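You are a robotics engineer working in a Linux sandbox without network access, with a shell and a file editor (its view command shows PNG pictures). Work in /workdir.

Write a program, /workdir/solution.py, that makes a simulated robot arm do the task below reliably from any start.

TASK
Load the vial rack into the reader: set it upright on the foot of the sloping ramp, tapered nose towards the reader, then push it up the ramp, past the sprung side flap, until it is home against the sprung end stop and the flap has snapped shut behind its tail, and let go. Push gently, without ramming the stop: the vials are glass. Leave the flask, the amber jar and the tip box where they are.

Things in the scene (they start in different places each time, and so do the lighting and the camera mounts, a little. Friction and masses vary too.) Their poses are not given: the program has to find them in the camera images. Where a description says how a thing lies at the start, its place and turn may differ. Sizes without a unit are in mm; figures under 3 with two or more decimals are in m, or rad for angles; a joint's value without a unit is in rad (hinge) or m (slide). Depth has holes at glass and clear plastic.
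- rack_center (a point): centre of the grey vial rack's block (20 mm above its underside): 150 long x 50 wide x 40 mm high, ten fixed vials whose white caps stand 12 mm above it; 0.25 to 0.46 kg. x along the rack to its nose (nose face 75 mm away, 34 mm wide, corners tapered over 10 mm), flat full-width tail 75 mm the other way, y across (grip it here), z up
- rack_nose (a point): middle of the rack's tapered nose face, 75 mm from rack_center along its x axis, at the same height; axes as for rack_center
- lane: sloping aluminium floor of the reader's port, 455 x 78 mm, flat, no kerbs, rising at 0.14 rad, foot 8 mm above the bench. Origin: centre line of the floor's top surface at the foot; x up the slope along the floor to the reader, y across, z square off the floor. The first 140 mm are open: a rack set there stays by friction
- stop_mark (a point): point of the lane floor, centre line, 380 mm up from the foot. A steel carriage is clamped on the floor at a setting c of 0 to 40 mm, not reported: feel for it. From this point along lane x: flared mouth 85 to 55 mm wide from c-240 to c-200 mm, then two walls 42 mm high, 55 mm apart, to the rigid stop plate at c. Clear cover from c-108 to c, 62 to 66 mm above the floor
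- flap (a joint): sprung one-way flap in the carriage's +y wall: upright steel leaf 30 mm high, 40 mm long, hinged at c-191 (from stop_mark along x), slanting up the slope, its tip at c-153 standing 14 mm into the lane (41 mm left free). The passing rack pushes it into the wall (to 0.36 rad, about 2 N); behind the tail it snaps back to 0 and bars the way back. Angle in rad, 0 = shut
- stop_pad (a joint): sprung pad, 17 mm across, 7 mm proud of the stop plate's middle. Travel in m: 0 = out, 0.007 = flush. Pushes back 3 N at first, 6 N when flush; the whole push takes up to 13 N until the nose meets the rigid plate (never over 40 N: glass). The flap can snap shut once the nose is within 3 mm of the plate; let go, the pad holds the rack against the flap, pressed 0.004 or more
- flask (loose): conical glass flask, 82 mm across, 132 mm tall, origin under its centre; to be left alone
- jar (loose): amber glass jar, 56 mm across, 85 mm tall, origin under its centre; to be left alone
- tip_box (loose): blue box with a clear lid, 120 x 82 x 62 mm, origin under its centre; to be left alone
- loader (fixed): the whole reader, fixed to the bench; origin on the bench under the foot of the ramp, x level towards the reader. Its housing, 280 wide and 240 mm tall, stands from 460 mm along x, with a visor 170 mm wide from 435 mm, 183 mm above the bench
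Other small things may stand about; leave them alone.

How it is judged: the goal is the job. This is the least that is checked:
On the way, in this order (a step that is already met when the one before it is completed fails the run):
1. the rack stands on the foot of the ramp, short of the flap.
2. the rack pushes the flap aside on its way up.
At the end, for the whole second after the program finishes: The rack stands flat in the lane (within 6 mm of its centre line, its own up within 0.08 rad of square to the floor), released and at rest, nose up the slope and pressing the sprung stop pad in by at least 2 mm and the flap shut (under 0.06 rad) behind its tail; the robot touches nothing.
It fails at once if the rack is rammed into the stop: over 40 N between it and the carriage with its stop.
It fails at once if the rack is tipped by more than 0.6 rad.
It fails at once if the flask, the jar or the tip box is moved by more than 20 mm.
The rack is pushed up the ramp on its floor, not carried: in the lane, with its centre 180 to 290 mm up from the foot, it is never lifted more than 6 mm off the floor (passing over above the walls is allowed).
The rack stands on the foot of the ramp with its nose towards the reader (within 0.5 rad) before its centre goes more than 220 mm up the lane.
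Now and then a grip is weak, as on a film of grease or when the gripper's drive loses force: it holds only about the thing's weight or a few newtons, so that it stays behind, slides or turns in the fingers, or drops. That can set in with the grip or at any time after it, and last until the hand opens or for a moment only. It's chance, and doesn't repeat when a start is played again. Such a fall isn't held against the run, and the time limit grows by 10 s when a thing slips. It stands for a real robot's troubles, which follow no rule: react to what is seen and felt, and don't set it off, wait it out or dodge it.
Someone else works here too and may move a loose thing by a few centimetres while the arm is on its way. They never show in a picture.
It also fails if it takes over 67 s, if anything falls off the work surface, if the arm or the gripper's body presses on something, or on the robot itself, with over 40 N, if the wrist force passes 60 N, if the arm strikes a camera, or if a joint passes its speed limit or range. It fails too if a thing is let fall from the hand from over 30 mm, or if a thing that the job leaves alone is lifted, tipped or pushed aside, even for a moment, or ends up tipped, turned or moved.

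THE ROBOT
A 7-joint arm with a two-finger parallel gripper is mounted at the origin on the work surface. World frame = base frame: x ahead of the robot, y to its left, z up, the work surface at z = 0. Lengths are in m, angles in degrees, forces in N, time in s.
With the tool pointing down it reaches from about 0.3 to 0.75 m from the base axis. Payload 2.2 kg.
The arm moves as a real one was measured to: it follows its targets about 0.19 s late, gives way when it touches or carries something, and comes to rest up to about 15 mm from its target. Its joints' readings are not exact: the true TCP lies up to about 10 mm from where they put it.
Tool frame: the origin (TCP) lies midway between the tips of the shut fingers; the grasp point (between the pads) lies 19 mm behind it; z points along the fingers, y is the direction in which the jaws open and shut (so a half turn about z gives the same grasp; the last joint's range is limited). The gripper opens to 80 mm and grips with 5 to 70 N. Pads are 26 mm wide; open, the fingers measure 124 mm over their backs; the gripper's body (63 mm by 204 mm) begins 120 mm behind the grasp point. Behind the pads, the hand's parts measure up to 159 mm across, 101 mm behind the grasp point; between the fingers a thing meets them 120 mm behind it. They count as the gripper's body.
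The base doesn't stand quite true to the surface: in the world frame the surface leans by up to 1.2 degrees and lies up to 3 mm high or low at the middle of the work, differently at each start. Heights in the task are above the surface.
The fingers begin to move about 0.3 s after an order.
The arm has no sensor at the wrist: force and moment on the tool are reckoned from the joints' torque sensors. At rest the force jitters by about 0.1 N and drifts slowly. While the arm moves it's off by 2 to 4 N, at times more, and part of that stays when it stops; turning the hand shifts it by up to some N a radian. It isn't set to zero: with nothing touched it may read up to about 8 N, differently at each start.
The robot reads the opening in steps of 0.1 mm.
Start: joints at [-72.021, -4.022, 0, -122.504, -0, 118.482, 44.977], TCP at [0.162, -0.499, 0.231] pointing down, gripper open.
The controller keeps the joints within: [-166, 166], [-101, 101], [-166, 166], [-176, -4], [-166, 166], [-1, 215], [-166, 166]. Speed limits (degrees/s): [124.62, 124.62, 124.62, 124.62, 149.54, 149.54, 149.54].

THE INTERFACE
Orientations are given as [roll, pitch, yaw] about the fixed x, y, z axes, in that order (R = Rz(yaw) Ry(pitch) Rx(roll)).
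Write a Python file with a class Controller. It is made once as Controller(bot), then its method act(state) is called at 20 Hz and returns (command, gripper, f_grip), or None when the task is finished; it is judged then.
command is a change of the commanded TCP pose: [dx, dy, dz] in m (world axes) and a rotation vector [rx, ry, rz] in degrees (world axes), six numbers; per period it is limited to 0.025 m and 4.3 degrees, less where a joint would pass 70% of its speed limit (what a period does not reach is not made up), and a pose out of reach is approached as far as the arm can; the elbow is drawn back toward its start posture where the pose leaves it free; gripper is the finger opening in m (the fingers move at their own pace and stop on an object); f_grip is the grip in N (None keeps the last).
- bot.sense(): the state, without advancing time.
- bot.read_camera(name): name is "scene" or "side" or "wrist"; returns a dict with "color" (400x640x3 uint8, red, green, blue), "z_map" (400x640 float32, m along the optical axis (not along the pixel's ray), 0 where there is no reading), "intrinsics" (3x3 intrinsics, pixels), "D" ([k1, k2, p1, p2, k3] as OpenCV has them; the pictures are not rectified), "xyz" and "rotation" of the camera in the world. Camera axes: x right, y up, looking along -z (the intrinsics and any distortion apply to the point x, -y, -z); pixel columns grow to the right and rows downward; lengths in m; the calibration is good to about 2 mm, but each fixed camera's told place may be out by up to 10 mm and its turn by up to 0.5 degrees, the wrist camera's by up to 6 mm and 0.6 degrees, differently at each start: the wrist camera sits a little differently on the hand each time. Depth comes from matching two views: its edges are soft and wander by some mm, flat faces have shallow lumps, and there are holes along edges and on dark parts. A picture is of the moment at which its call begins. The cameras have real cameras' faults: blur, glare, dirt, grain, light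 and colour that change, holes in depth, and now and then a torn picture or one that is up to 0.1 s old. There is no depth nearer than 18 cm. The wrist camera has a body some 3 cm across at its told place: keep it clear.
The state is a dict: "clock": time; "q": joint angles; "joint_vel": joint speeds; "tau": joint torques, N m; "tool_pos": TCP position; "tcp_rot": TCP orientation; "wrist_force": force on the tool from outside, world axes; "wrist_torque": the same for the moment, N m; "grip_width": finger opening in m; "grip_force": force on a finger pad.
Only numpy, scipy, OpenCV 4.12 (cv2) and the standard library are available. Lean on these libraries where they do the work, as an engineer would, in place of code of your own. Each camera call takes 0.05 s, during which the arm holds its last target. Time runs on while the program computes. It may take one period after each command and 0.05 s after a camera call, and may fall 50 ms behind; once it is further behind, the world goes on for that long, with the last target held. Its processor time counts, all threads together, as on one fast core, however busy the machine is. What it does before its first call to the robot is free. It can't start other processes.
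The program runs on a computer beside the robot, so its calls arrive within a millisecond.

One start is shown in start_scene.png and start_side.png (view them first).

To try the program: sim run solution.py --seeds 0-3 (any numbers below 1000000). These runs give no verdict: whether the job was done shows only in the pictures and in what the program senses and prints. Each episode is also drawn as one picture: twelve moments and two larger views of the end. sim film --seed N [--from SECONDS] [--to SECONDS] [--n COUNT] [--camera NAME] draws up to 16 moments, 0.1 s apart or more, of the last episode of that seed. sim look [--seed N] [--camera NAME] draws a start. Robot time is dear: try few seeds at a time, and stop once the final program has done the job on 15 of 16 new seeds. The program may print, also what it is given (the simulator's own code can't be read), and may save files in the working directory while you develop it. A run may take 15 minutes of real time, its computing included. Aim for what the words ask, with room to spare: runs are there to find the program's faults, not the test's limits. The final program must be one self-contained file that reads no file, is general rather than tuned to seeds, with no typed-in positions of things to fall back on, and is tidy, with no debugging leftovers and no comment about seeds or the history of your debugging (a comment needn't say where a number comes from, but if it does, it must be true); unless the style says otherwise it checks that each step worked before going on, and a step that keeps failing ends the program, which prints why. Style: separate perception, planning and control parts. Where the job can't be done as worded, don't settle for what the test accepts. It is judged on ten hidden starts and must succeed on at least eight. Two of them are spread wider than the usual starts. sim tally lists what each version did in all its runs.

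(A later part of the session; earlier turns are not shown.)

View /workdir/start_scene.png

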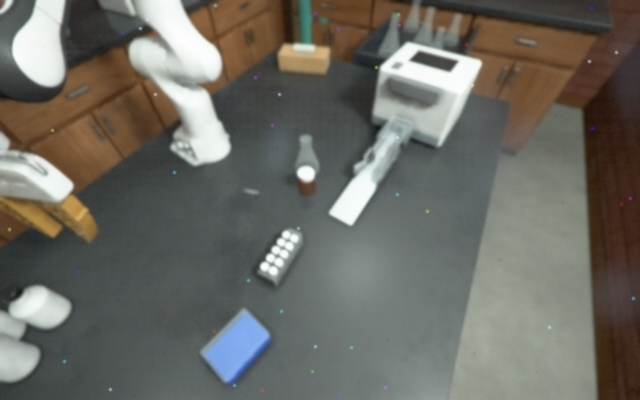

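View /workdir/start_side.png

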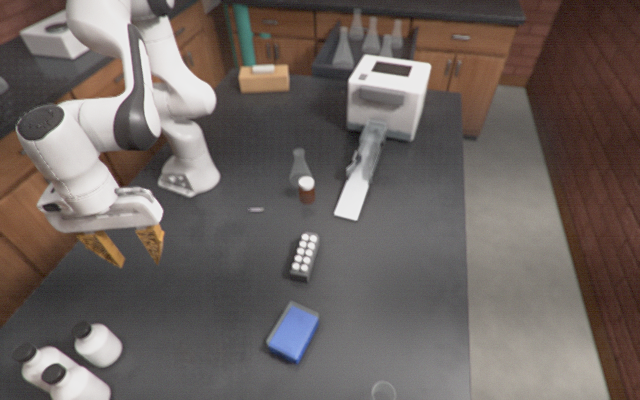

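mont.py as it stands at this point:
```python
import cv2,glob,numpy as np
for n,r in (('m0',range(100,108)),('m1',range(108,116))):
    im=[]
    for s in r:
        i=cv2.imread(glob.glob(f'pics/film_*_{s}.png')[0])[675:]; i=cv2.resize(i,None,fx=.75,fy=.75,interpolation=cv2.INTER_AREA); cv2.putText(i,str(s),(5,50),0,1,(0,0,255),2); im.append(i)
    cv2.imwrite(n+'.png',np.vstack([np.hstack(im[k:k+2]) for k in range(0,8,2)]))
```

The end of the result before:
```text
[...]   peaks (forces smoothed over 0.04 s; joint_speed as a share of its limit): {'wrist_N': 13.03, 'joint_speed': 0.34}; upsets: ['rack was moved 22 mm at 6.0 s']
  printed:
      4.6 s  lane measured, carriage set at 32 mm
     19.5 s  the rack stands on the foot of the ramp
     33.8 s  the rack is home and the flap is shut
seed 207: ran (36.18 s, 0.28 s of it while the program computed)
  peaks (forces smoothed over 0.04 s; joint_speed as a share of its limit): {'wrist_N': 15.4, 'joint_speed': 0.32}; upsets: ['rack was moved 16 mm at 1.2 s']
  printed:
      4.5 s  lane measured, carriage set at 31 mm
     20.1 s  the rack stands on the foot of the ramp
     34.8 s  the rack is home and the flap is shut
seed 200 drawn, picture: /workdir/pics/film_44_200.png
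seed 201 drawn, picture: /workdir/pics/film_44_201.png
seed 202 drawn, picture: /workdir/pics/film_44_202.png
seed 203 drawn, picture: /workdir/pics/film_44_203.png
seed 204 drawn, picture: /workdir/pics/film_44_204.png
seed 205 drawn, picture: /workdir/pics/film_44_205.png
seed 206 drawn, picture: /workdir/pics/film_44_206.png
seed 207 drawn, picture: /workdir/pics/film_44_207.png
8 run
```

```bash
cd /workdir; sim run solution.py --seeds 208-215; sim tally | tail -2; sed -i 's/100,108/200,208/;s/108,116/208,216/' mont.py; python3 mont.py
```

View /workdir/m0.png

View /workdir/m1.png

```text
seed 208: ran (42.99 s, 0.34 s of it while the program computed)
  peaks (forces smoothed over 0.04 s; joint_speed as a share of its limit): {'wrist_N': 14.54, 'joint_speed': 0.53}
  printed:
      4.4 s  lane measured, carriage set at 36 mm
     10.9 s  the grip is failing
     27.0 s  the rack stands on the foot of the ramp
     41.6 s  the rack is home and the flap is shut
seed 209: ran (35.2 s, 0.35 s of it while the program computed)
  peaks (forces smoothed over 0.04 s; joint_speed as a share of its limit): {'wrist_N': 13.64, 'joint_speed': 0.49}
  printed:
      4.3 s  lane measured, carriage set at 4 mm
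     20.2 s  the rack stands on the foot of the ramp
     33.9 s  the rack is home and the flap is shut
seed 210: ran (34.57 s, 0.32 s of it while the program computed)
  peaks (forces smoothed over 0.04 s; joint_speed as a share of its limit): {'wrist_N': 14.08, 'joint_speed': 0.38}; upsets: ['rack was moved 23 mm at 5.6 s']
  printed:
      4.5 s  lane measured, carriage set at 0 mm
     19.6 s  the rack stands on the foot of the ramp
     33.2 s  the rack is home and the flap is shut
seed 211: ran (34.84 s, 0.29 s of it while the program computed)
  peaks (forces smoothed over 0.04 s; joint_speed as a share of its limit): {'wrist_N': 12.52, 'joint_speed': 0.36}; upsets: ['rack was moved 22 mm at 5.7 s']
  printed:
      4.5 s  lane measured, carriage set at 13 mm
     19.9 s  the rack stands on the foot of the ramp
     33.5 s  the rack is home and the flap is shut
seed 212: ran (34.8 s, 0.25 s of it while the program computed)
  peaks (forces smoothed over 0.04 s; joint_speed as a share of its limit): {'wrist_N': 14.26, 'joint_speed': 0.34}
  printed:
      4.6 s  lane measured, carriage set at 6 mm
     20.1 s  the rack stands on the foot of the ramp
     33.5 s  the rack is home and the flap is shut
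seed 213: ran (34.19 s, 0.19 s of it while the program computed)
  peaks (forces smoothed over 0.04 s; joint_speed as a share of its limit): {'wrist_N': 13.95, 'joint_speed': 0.39}
  printed:
      4.5 s  lane measured, carriage set at 14 mm
     19.0 s  the rack stands on the foot of the ramp
     32.8 s  the rack is home and the flap is shut
seed 214: ran (39.26 s, 0.26 s of it while the program computed)
  peaks (forces smoothed over 0.04 s; joint_speed as a share of its limit): {'wrist_N': 14.4, 'joint_speed': 0.38}; upsets: ['rack was moved 24 mm at 6.0 s']
  printed:
      4.6 s  lane measured, carriage set at 19 mm
     23.9 s  the rack stands on the foot of the ramp
     37.9 s  the rack is home and the flap is shut
seed 215: ran (38.66 s, 0.21 s of it while the program computed)
  peaks (forces smoothed over 0.04 s; joint_speed as a share of its limit): {'wrist_N': 13.73, 'joint_speed': 0.31}; upsets: ['rack was moved 25 mm at 1.2 s']
  printed:
      4.5 s  lane measured, carriage set at 19 mm
     23.4 s  the rack stands on the foot of the ramp
     37.3 s  the rack is home and the flap is shut
seed 208 drawn, picture: /workdir/pics/film_52_208.png
seed 209 drawn, picture: /workdir/pics/film_52_209.png
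seed 210 drawn, picture: /workdir/pics/film_52_210.png
seed 211 drawn, picture: /workdir/pics/film_52_211.png
seed 212 drawn, picture: /workdir/pics/film_52_212.png
seed 213 drawn, picture: /workdir/pics/film_52_213.png
seed 214 drawn, picture: /workdir/pics/film_52_214.png
seed 215 drawn, picture: /workdir/pics/film_52_215.png
8 run
version 10, dev.py: 3 runs, on seeds 106,110,114; peak wrist force 13 N, highest fall 0 mm, largest shift of a thing to be left alone 0 mm
version 11, solution.py as it stands: 16 runs, on seeds 200-215; peak wrist force 17 N, highest fall 0 mm, largest shift of a thing to be left alone 15 mm
```

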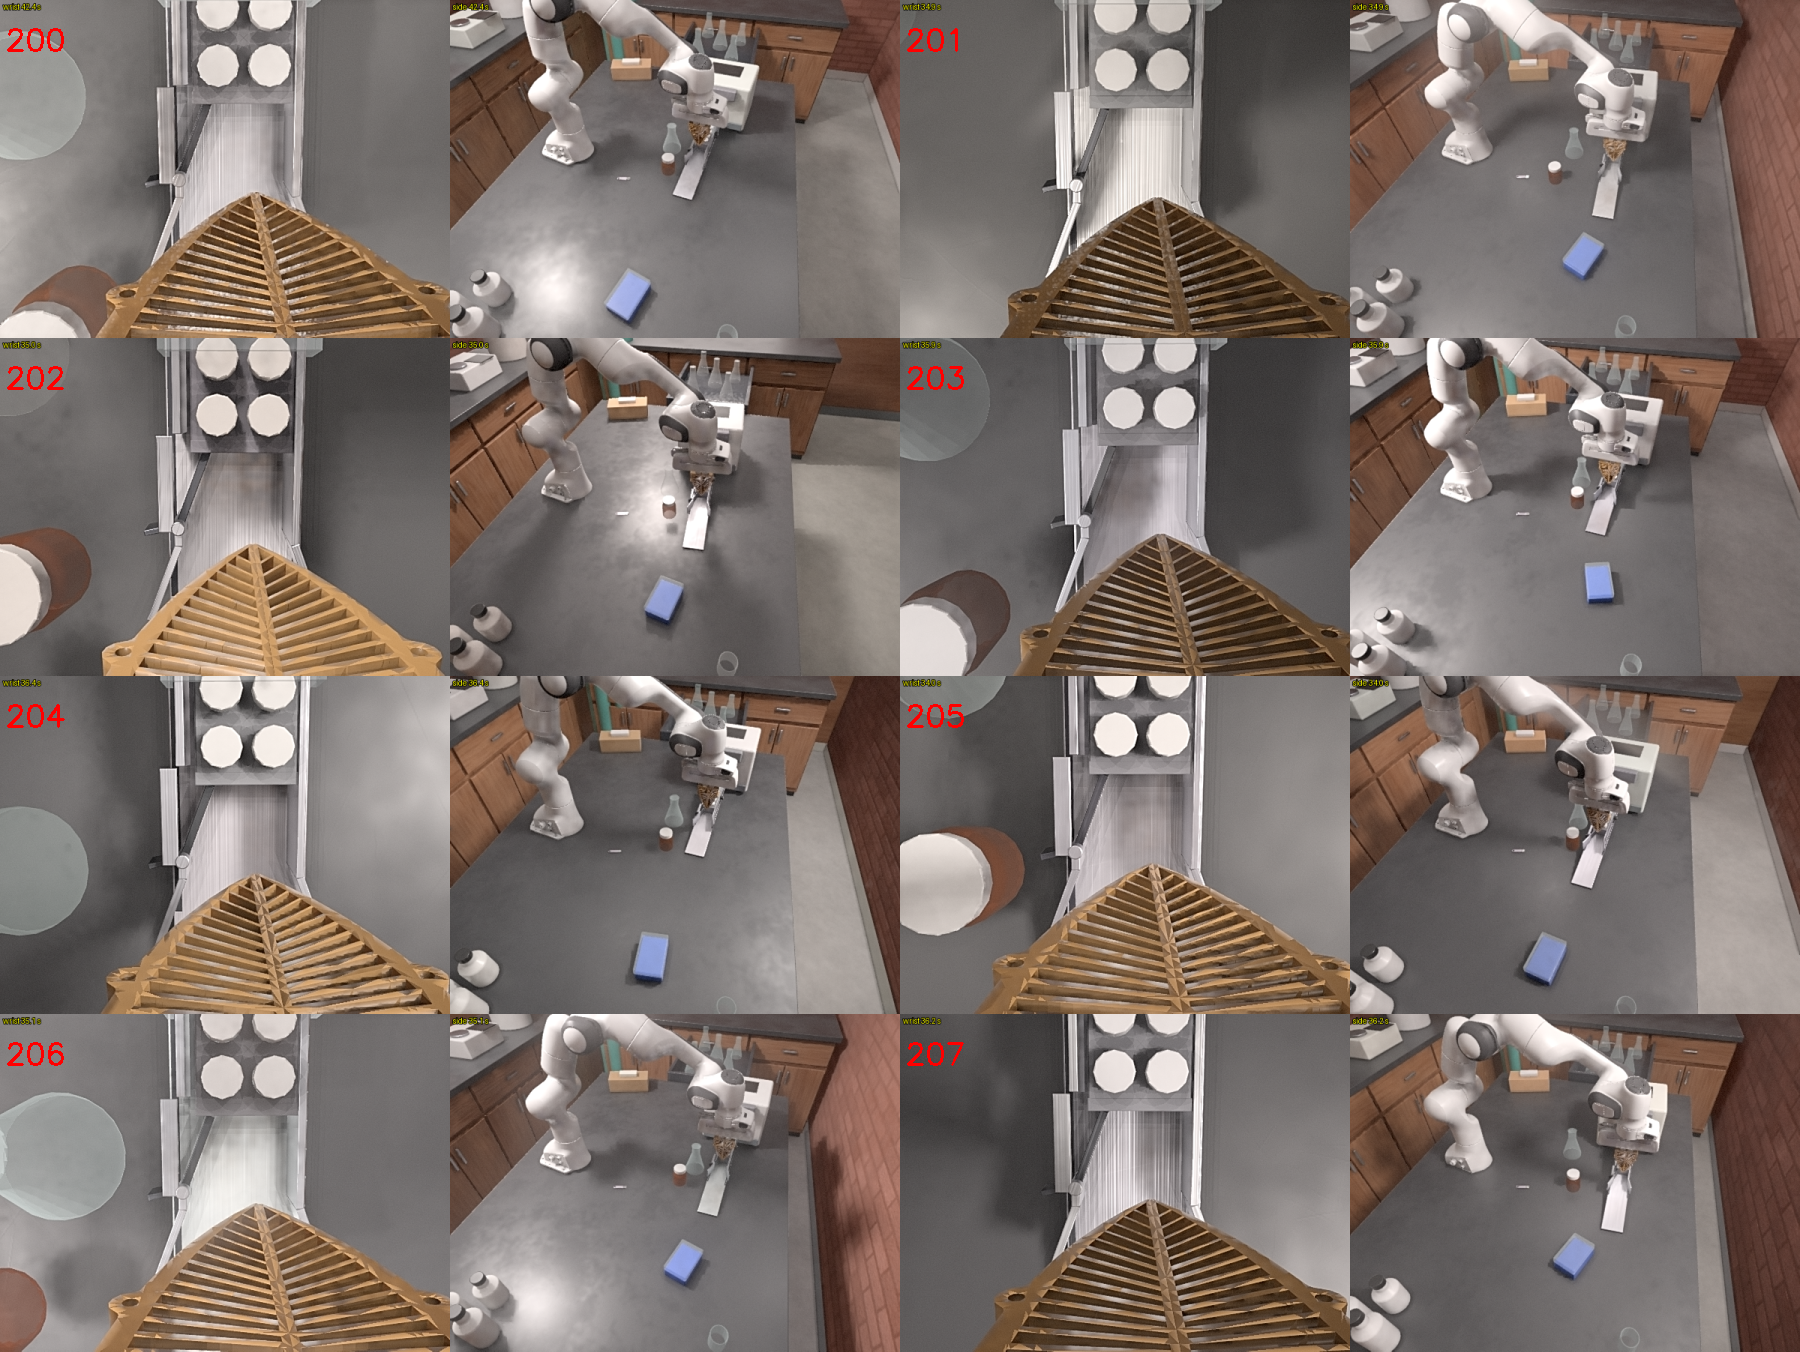

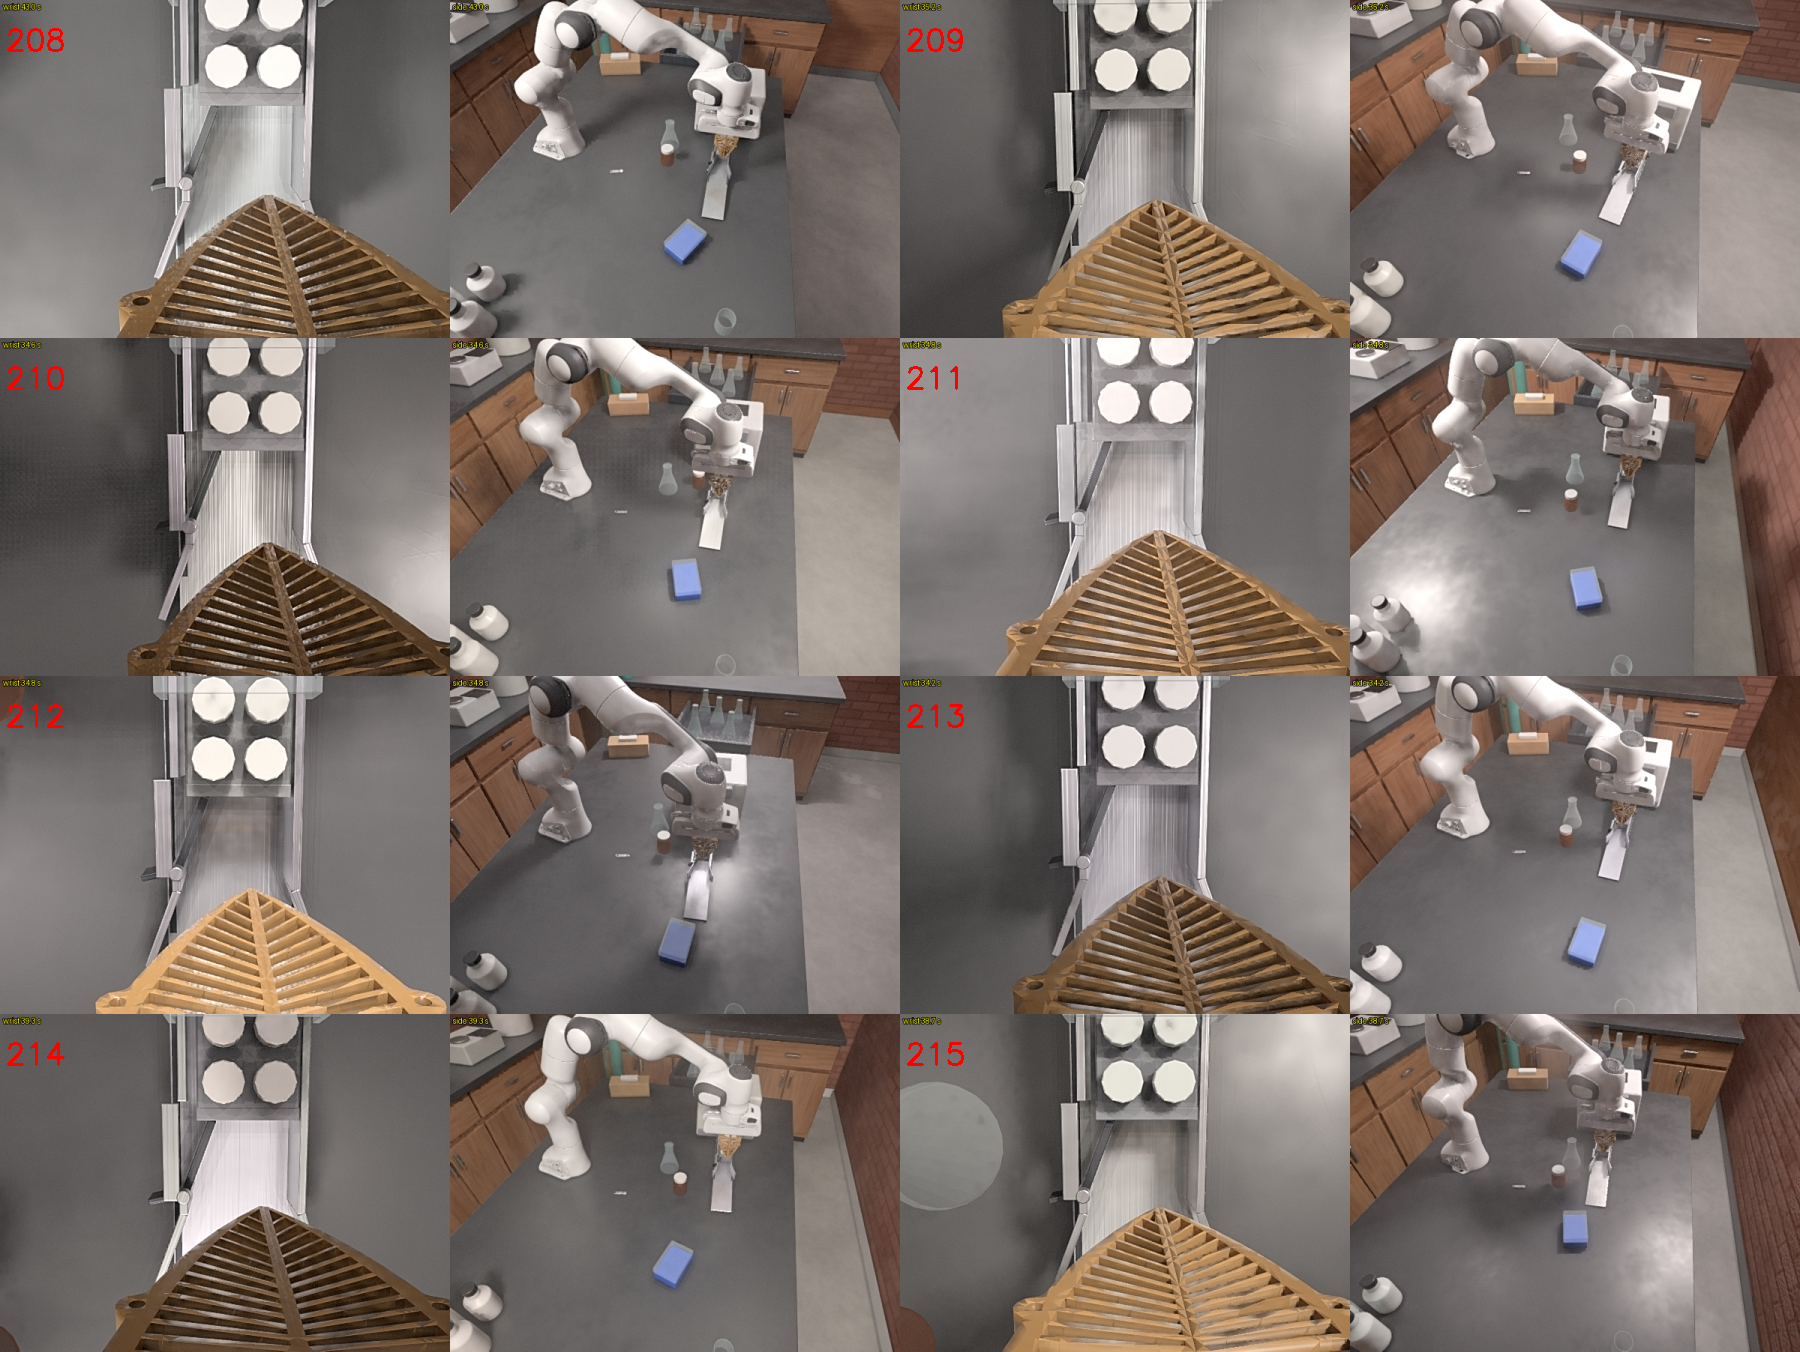

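```bash
cd /workdir; cat > shift.py <<'E'
import cv2,glob,numpy as np,sys
ims=[]
for s in range(int(sys.argv[1]),int(sys.argv[2])):
    i=cv2.imread(sorted(glob.glob(f'pics/film_*_{s}.png'))[-1]); out=[]; T=[]
    for k in (0,11):
        t=i[k//4*225:k//4*225+225,k%4*300:k%4*300+300]; T.append(cv2.cvtColor(t,6))
    ims.append(cv2.putText(cv2.resize(np.dstack([T[0],T[0],T[1]])[60:225,80:230],None,fx=3,fy=3,interpolation=cv2.INTER_CUBIC),str(s),(5,30),0,1,(0,255,255),2))
cv2.imwrite('m.png',np.vstack([np.hstack(ims[k:k+4]) for k in range(0,len(ims),4)]))
E
python3 shift.py 200 216
```

View /workdir/m.png

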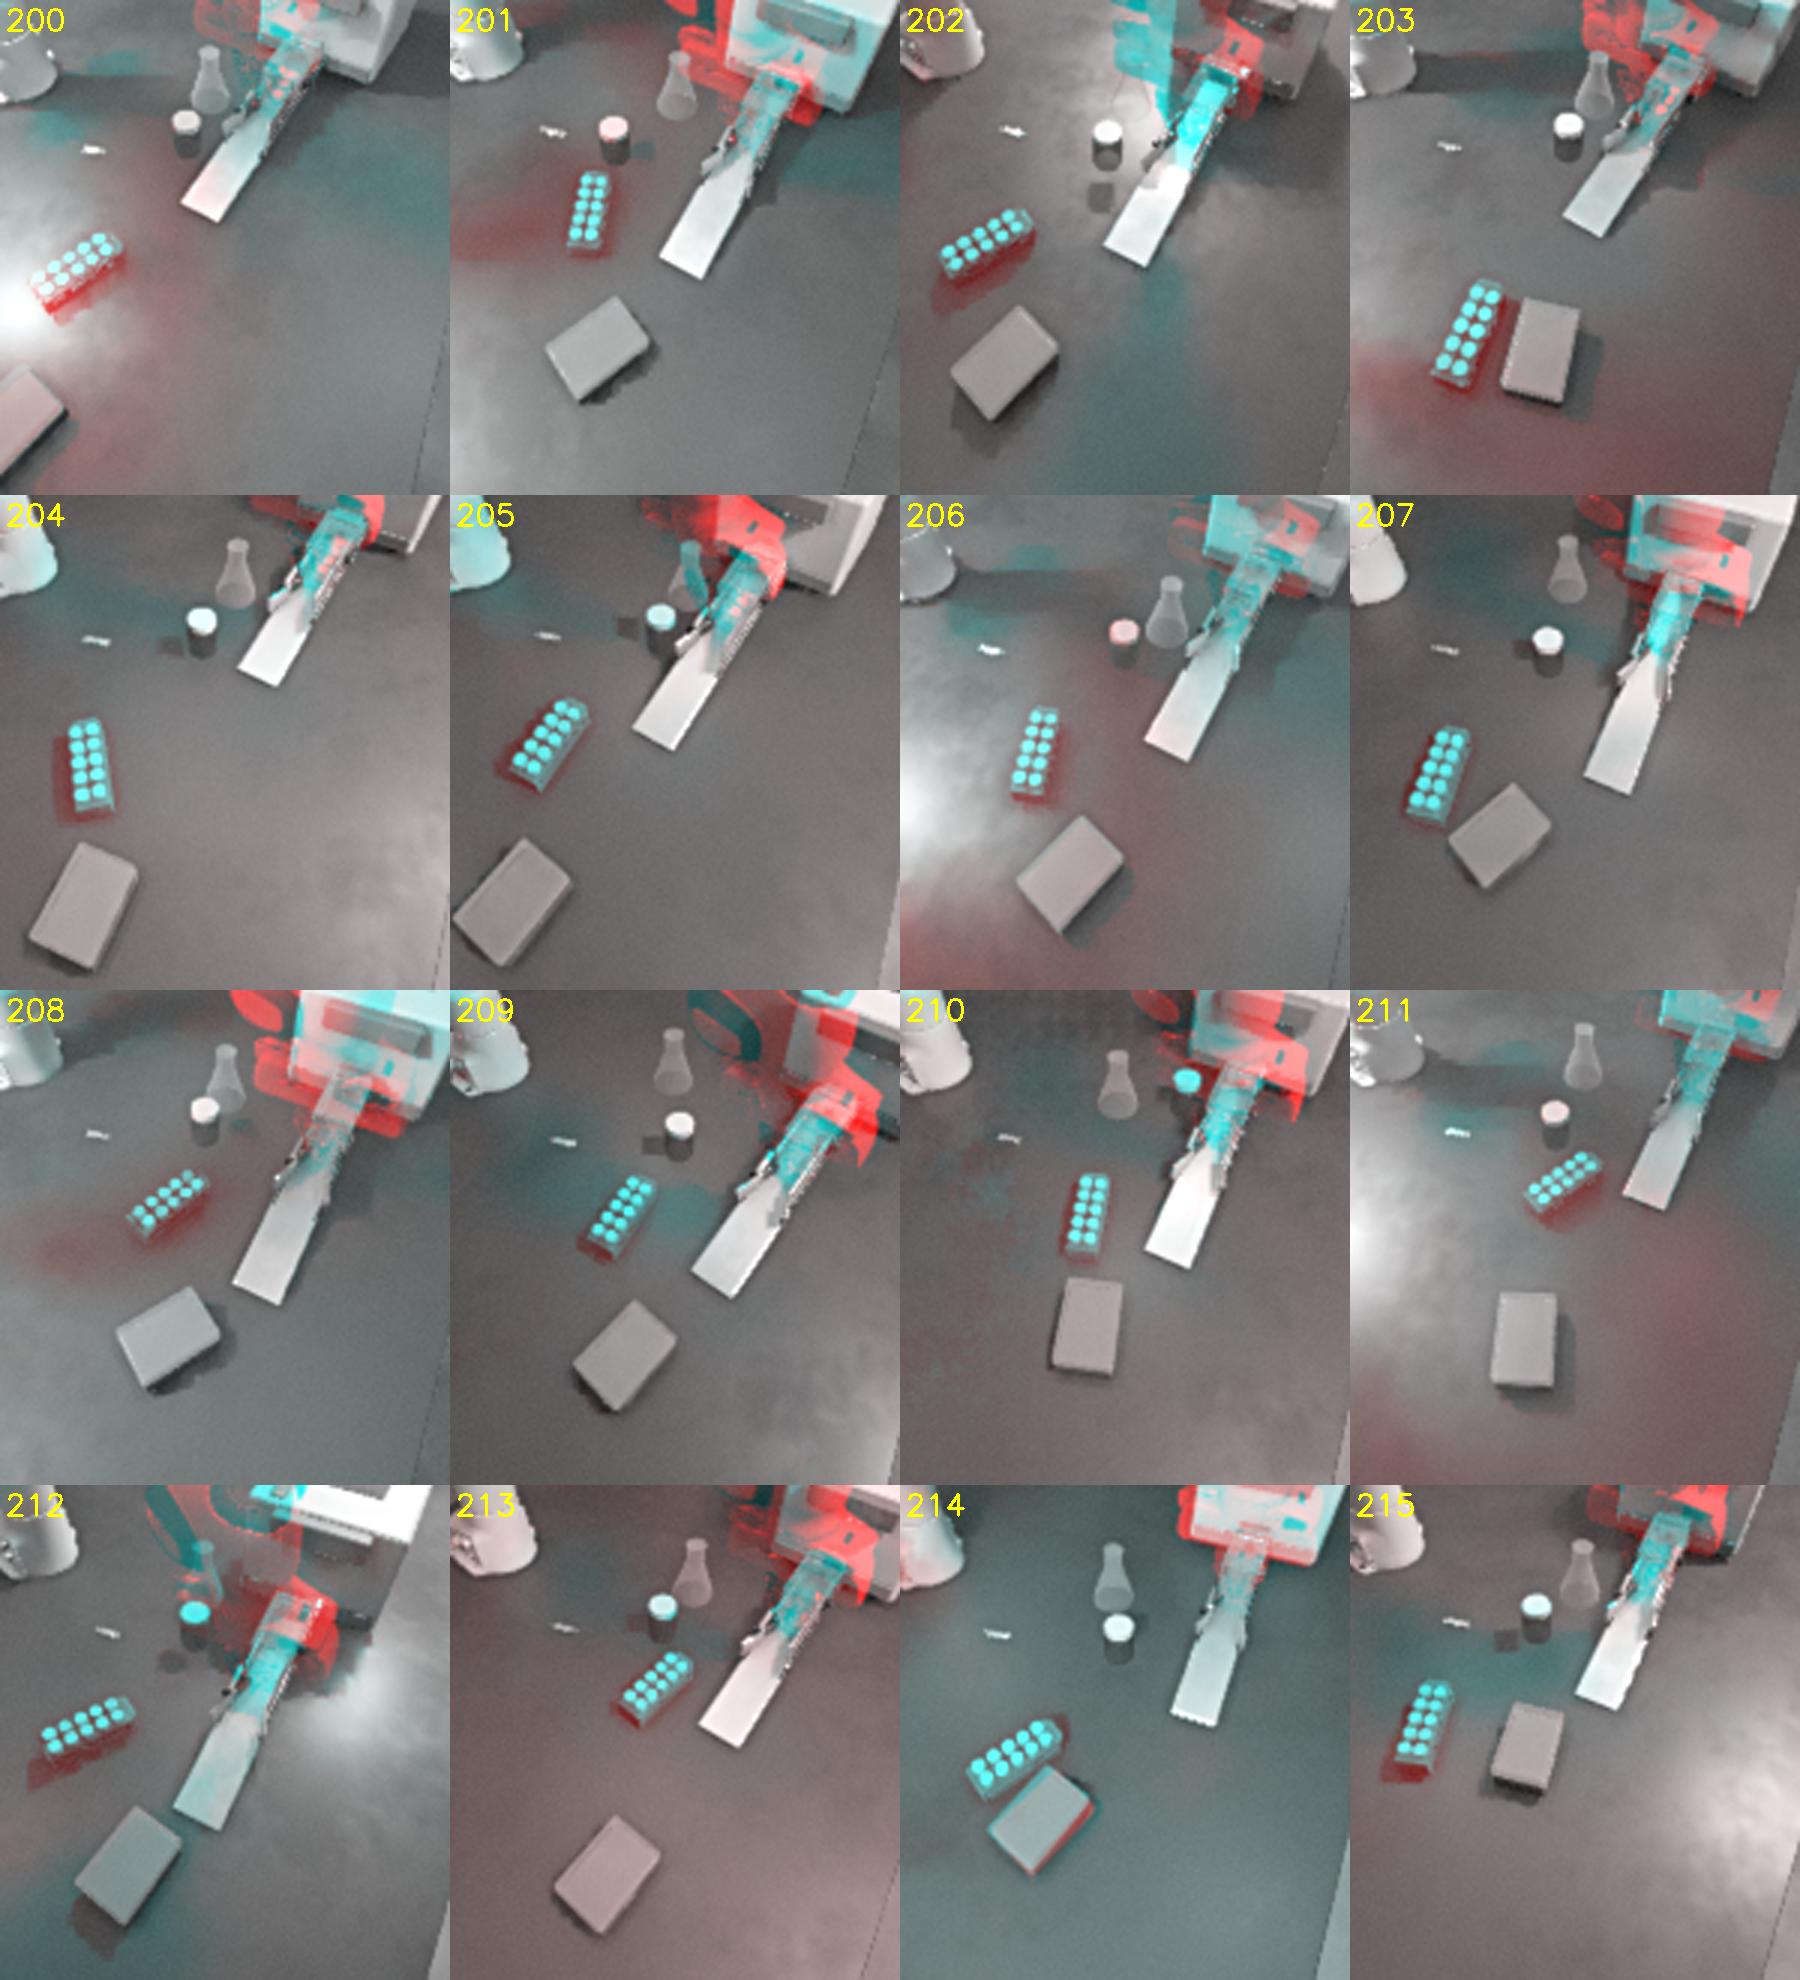

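```bash
cd /workdir; sim film --seed 214 --from 5.5 --to 14.5 --n 16 --camera wrist;  cp pics/part_*_214.png m0.png; sim film --seed 214 --from 8.5 --to 14.5 --n 16 --camera side; ls -t pics | head -2; cp pics/$(ls -t pics | head -1) m1.png
```

View /workdir/m0.png

View /workdir/m1.png

```text
picture: /workdir/pics/part_2_214.png
picture: /workdir/pics/part_3_214.png
part_3_214.png
part_2_214.png
```

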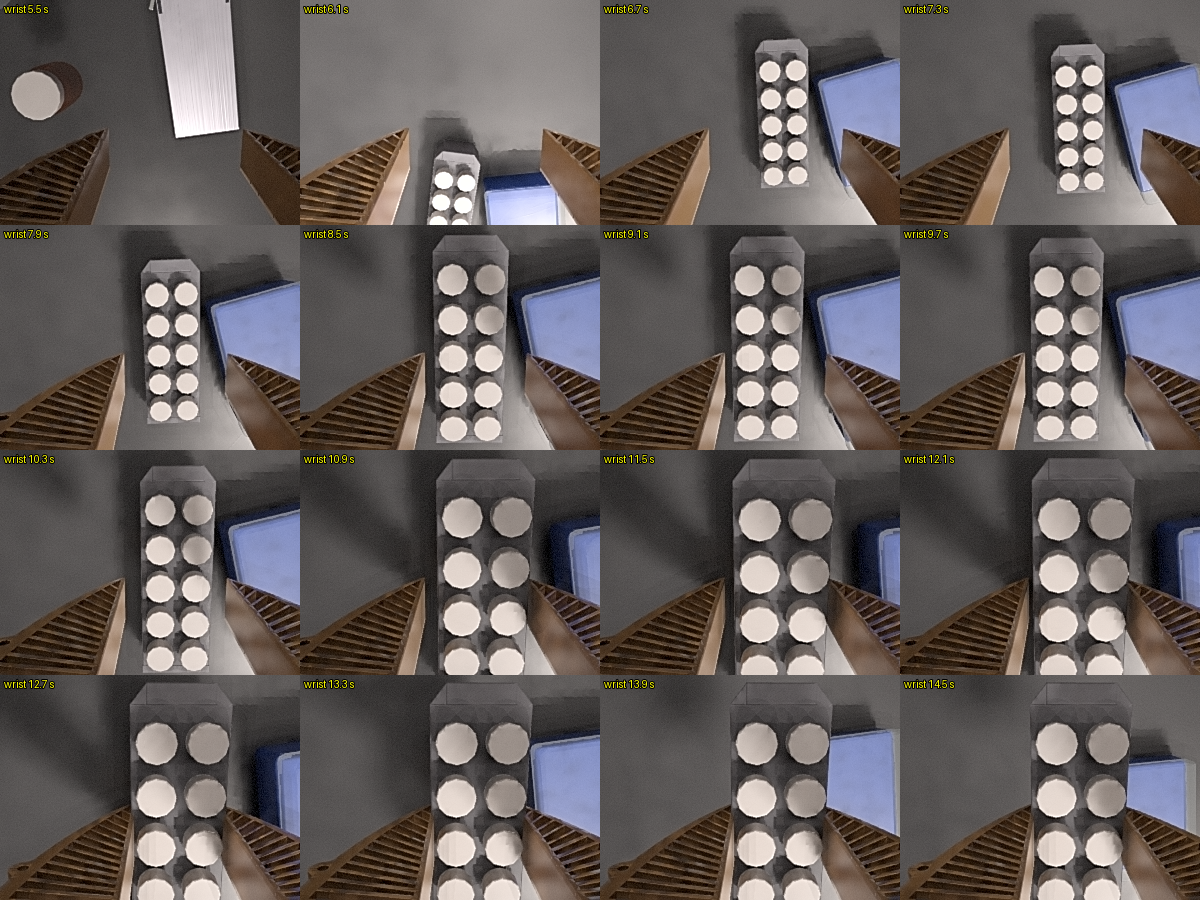

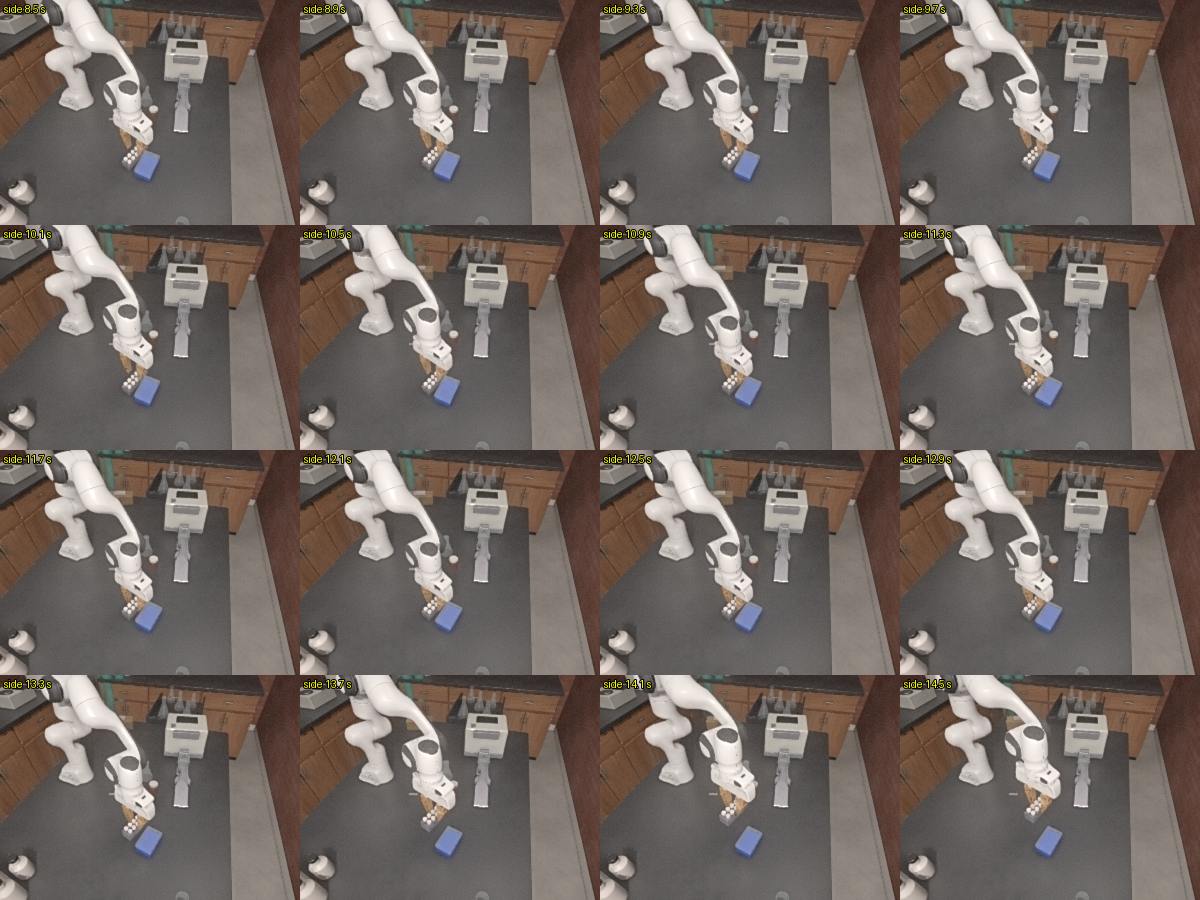

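```bash
cd /workdir; for s in 203 205 207 210 212 206; do f=$(sim film --seed $s --n 2 --camera side | awk '{print $2}'); cp $f chk_$s.png; done; python3 - <<'E'
import cv2,numpy as np
ims=[]
for s in (203,205,207,210,212,206):
    i=cv2.imread(f'chk_{s}.png',0); print(i.shape); a,b=i[:225,:300],i[:225,300:600]
    ims.append(cv2.putText(cv2.resize(np.dstack([a,a,b])[60:210,110:230],None,fx=5,fy=5,interpolation=cv2.INTER_CUBIC),str(s),(5,30),0,1,(0,255,255),2))
cv2.imwrite('m.png',np.vstack([np.hstack(ims[:3]),np.hstack(ims[3:])]))
E
```

View /workdir/m.png

```text
(450, 1200)
(450, 1200)
(450, 1200)
(450, 1200)
(450, 1200)
(450, 1200)
```

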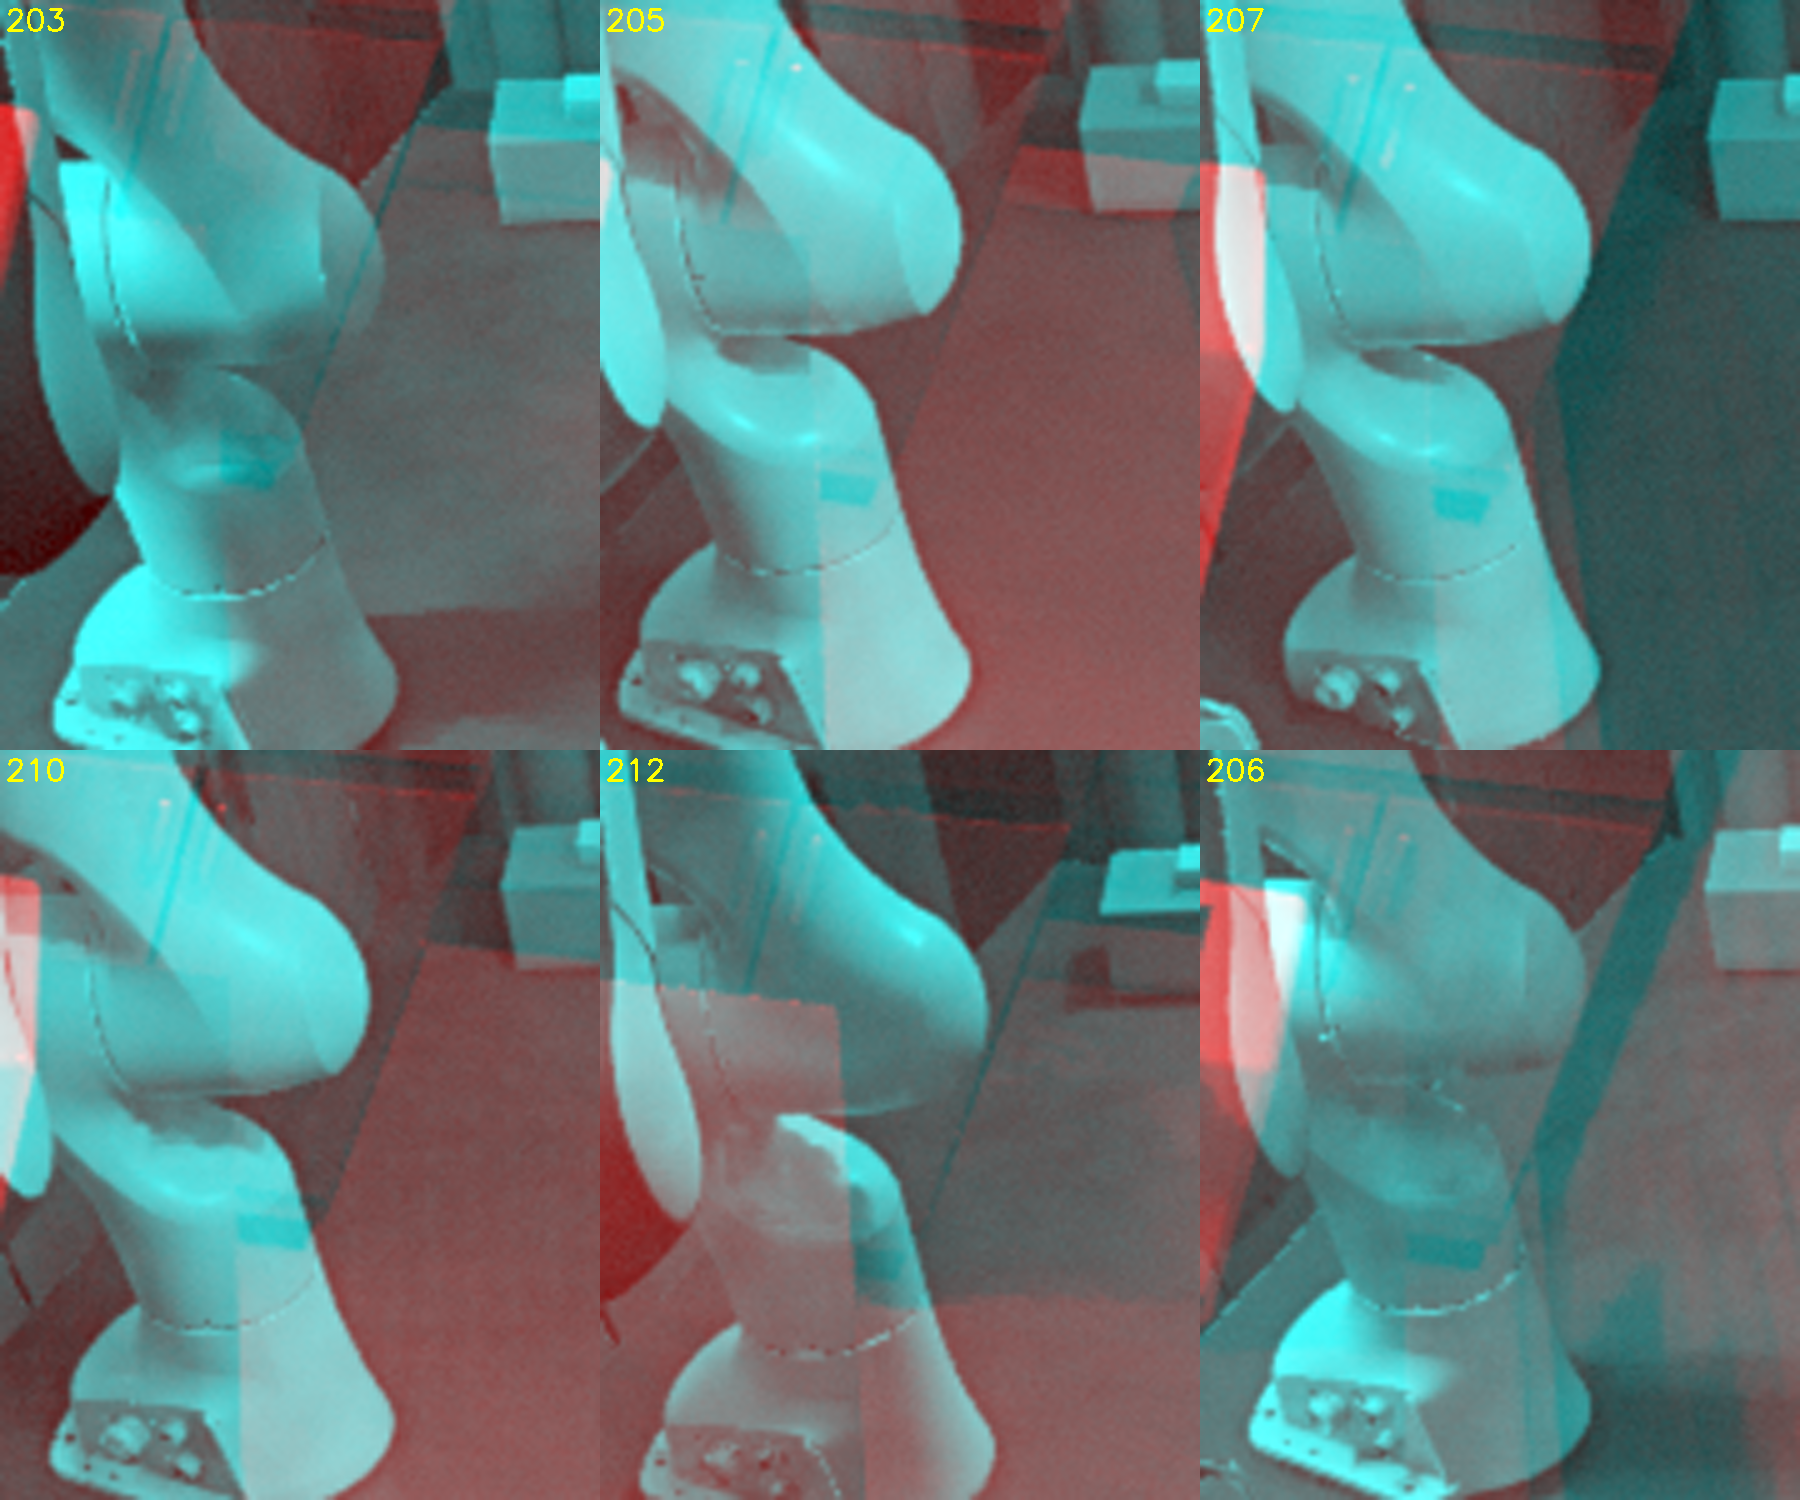

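```bash
cd /workdir; for s in 200 201 202 204 208 209 211 213 214 215; do f=$(sim film --seed $s --n 2 --camera side | awk '{print $2}'); cp $f chk_$s.png; done; python3 - <<'E'
import cv2,numpy as np
ims=[]
for s in range(200,216):
    i=cv2.imread(f'chk_{s}.png',0); a,b=i[:,:600],i[:,600:]
    ims.append(cv2.putText(cv2.resize(np.dstack([a,a,b])[150:430,210:390],None,fx=1.8,fy=1.8,interpolation=cv2.INTER_CUBIC),str(s),(5,30),0,1,(0,255,255),2))
ims+=[ims[0]*0]*2
cv2.imwrite('m.png',np.vstack([np.hstack(ims[k:k+6]) for k in (0,6,12)]))
E
```

View /workdir/m.png

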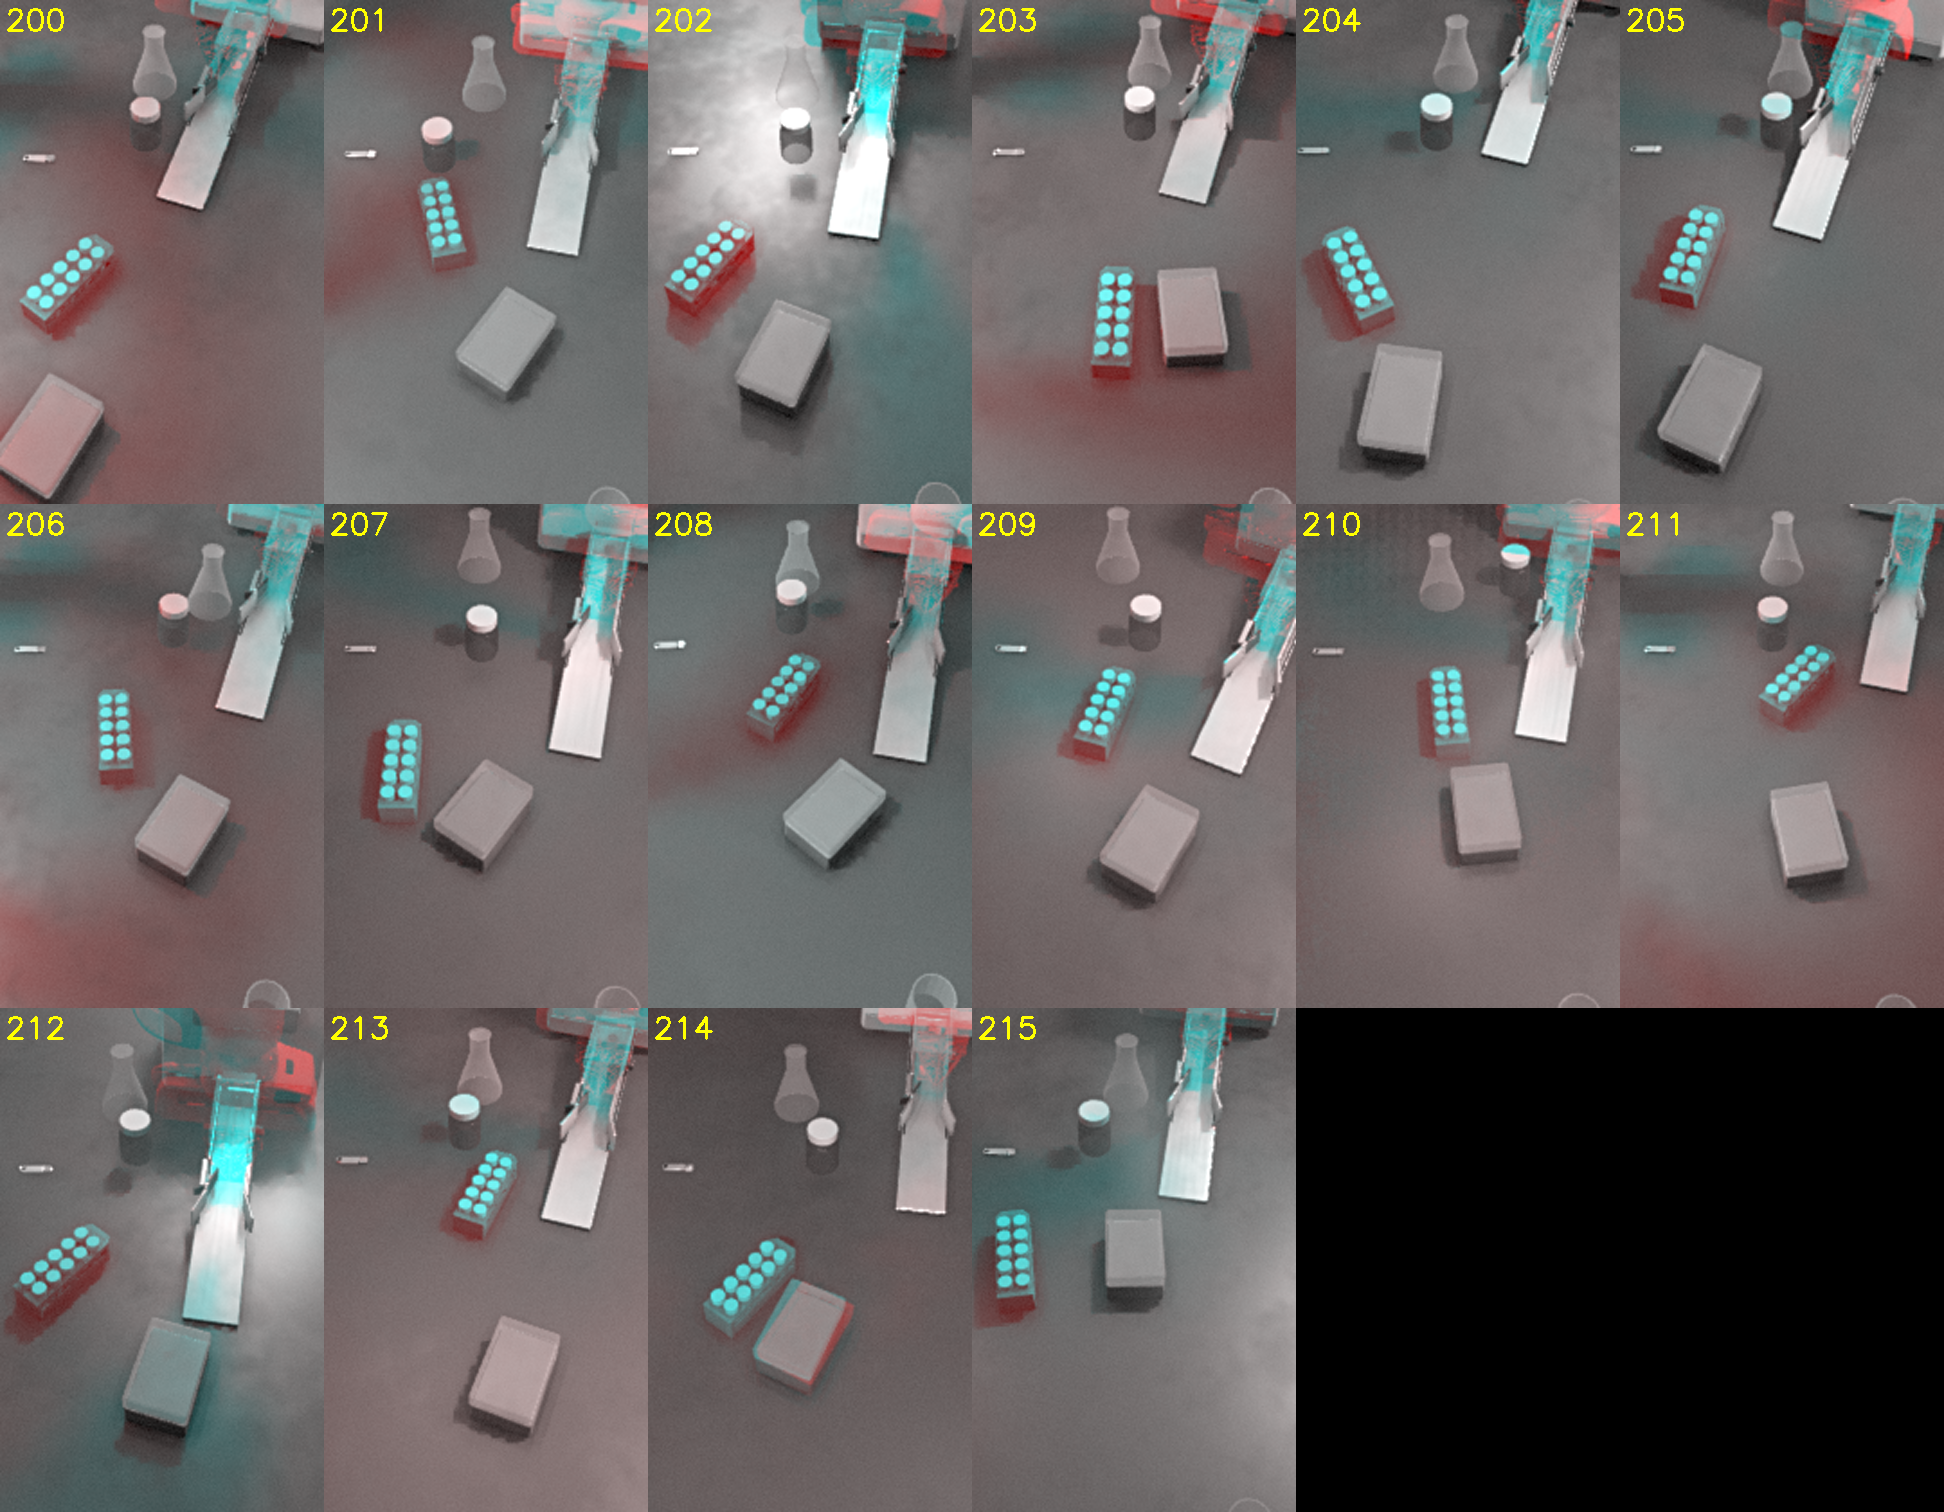

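```bash
cd /workdir; rm -rf d __pycache__ a.py b.py c.py e.py t.py v.py mk.py hooks.py dev.py dev2.py probe0.py probe1.py sol_debug.py soldbg.py mont.py shift.py chk_*.png m.png m0.png m1.png; ls; grep -nE "DEBUG|seed|pickle|open\(" solution.py; sim tally | tail -1
```

```text
pics
solution.py
start_scene.png
start_side.png
version 11, solution.py as it stands: 16 runs, on seeds 200-215; peak wrist force 17 N, highest fall 0 mm, largest shift of a thing to be left alone 15 mm
```

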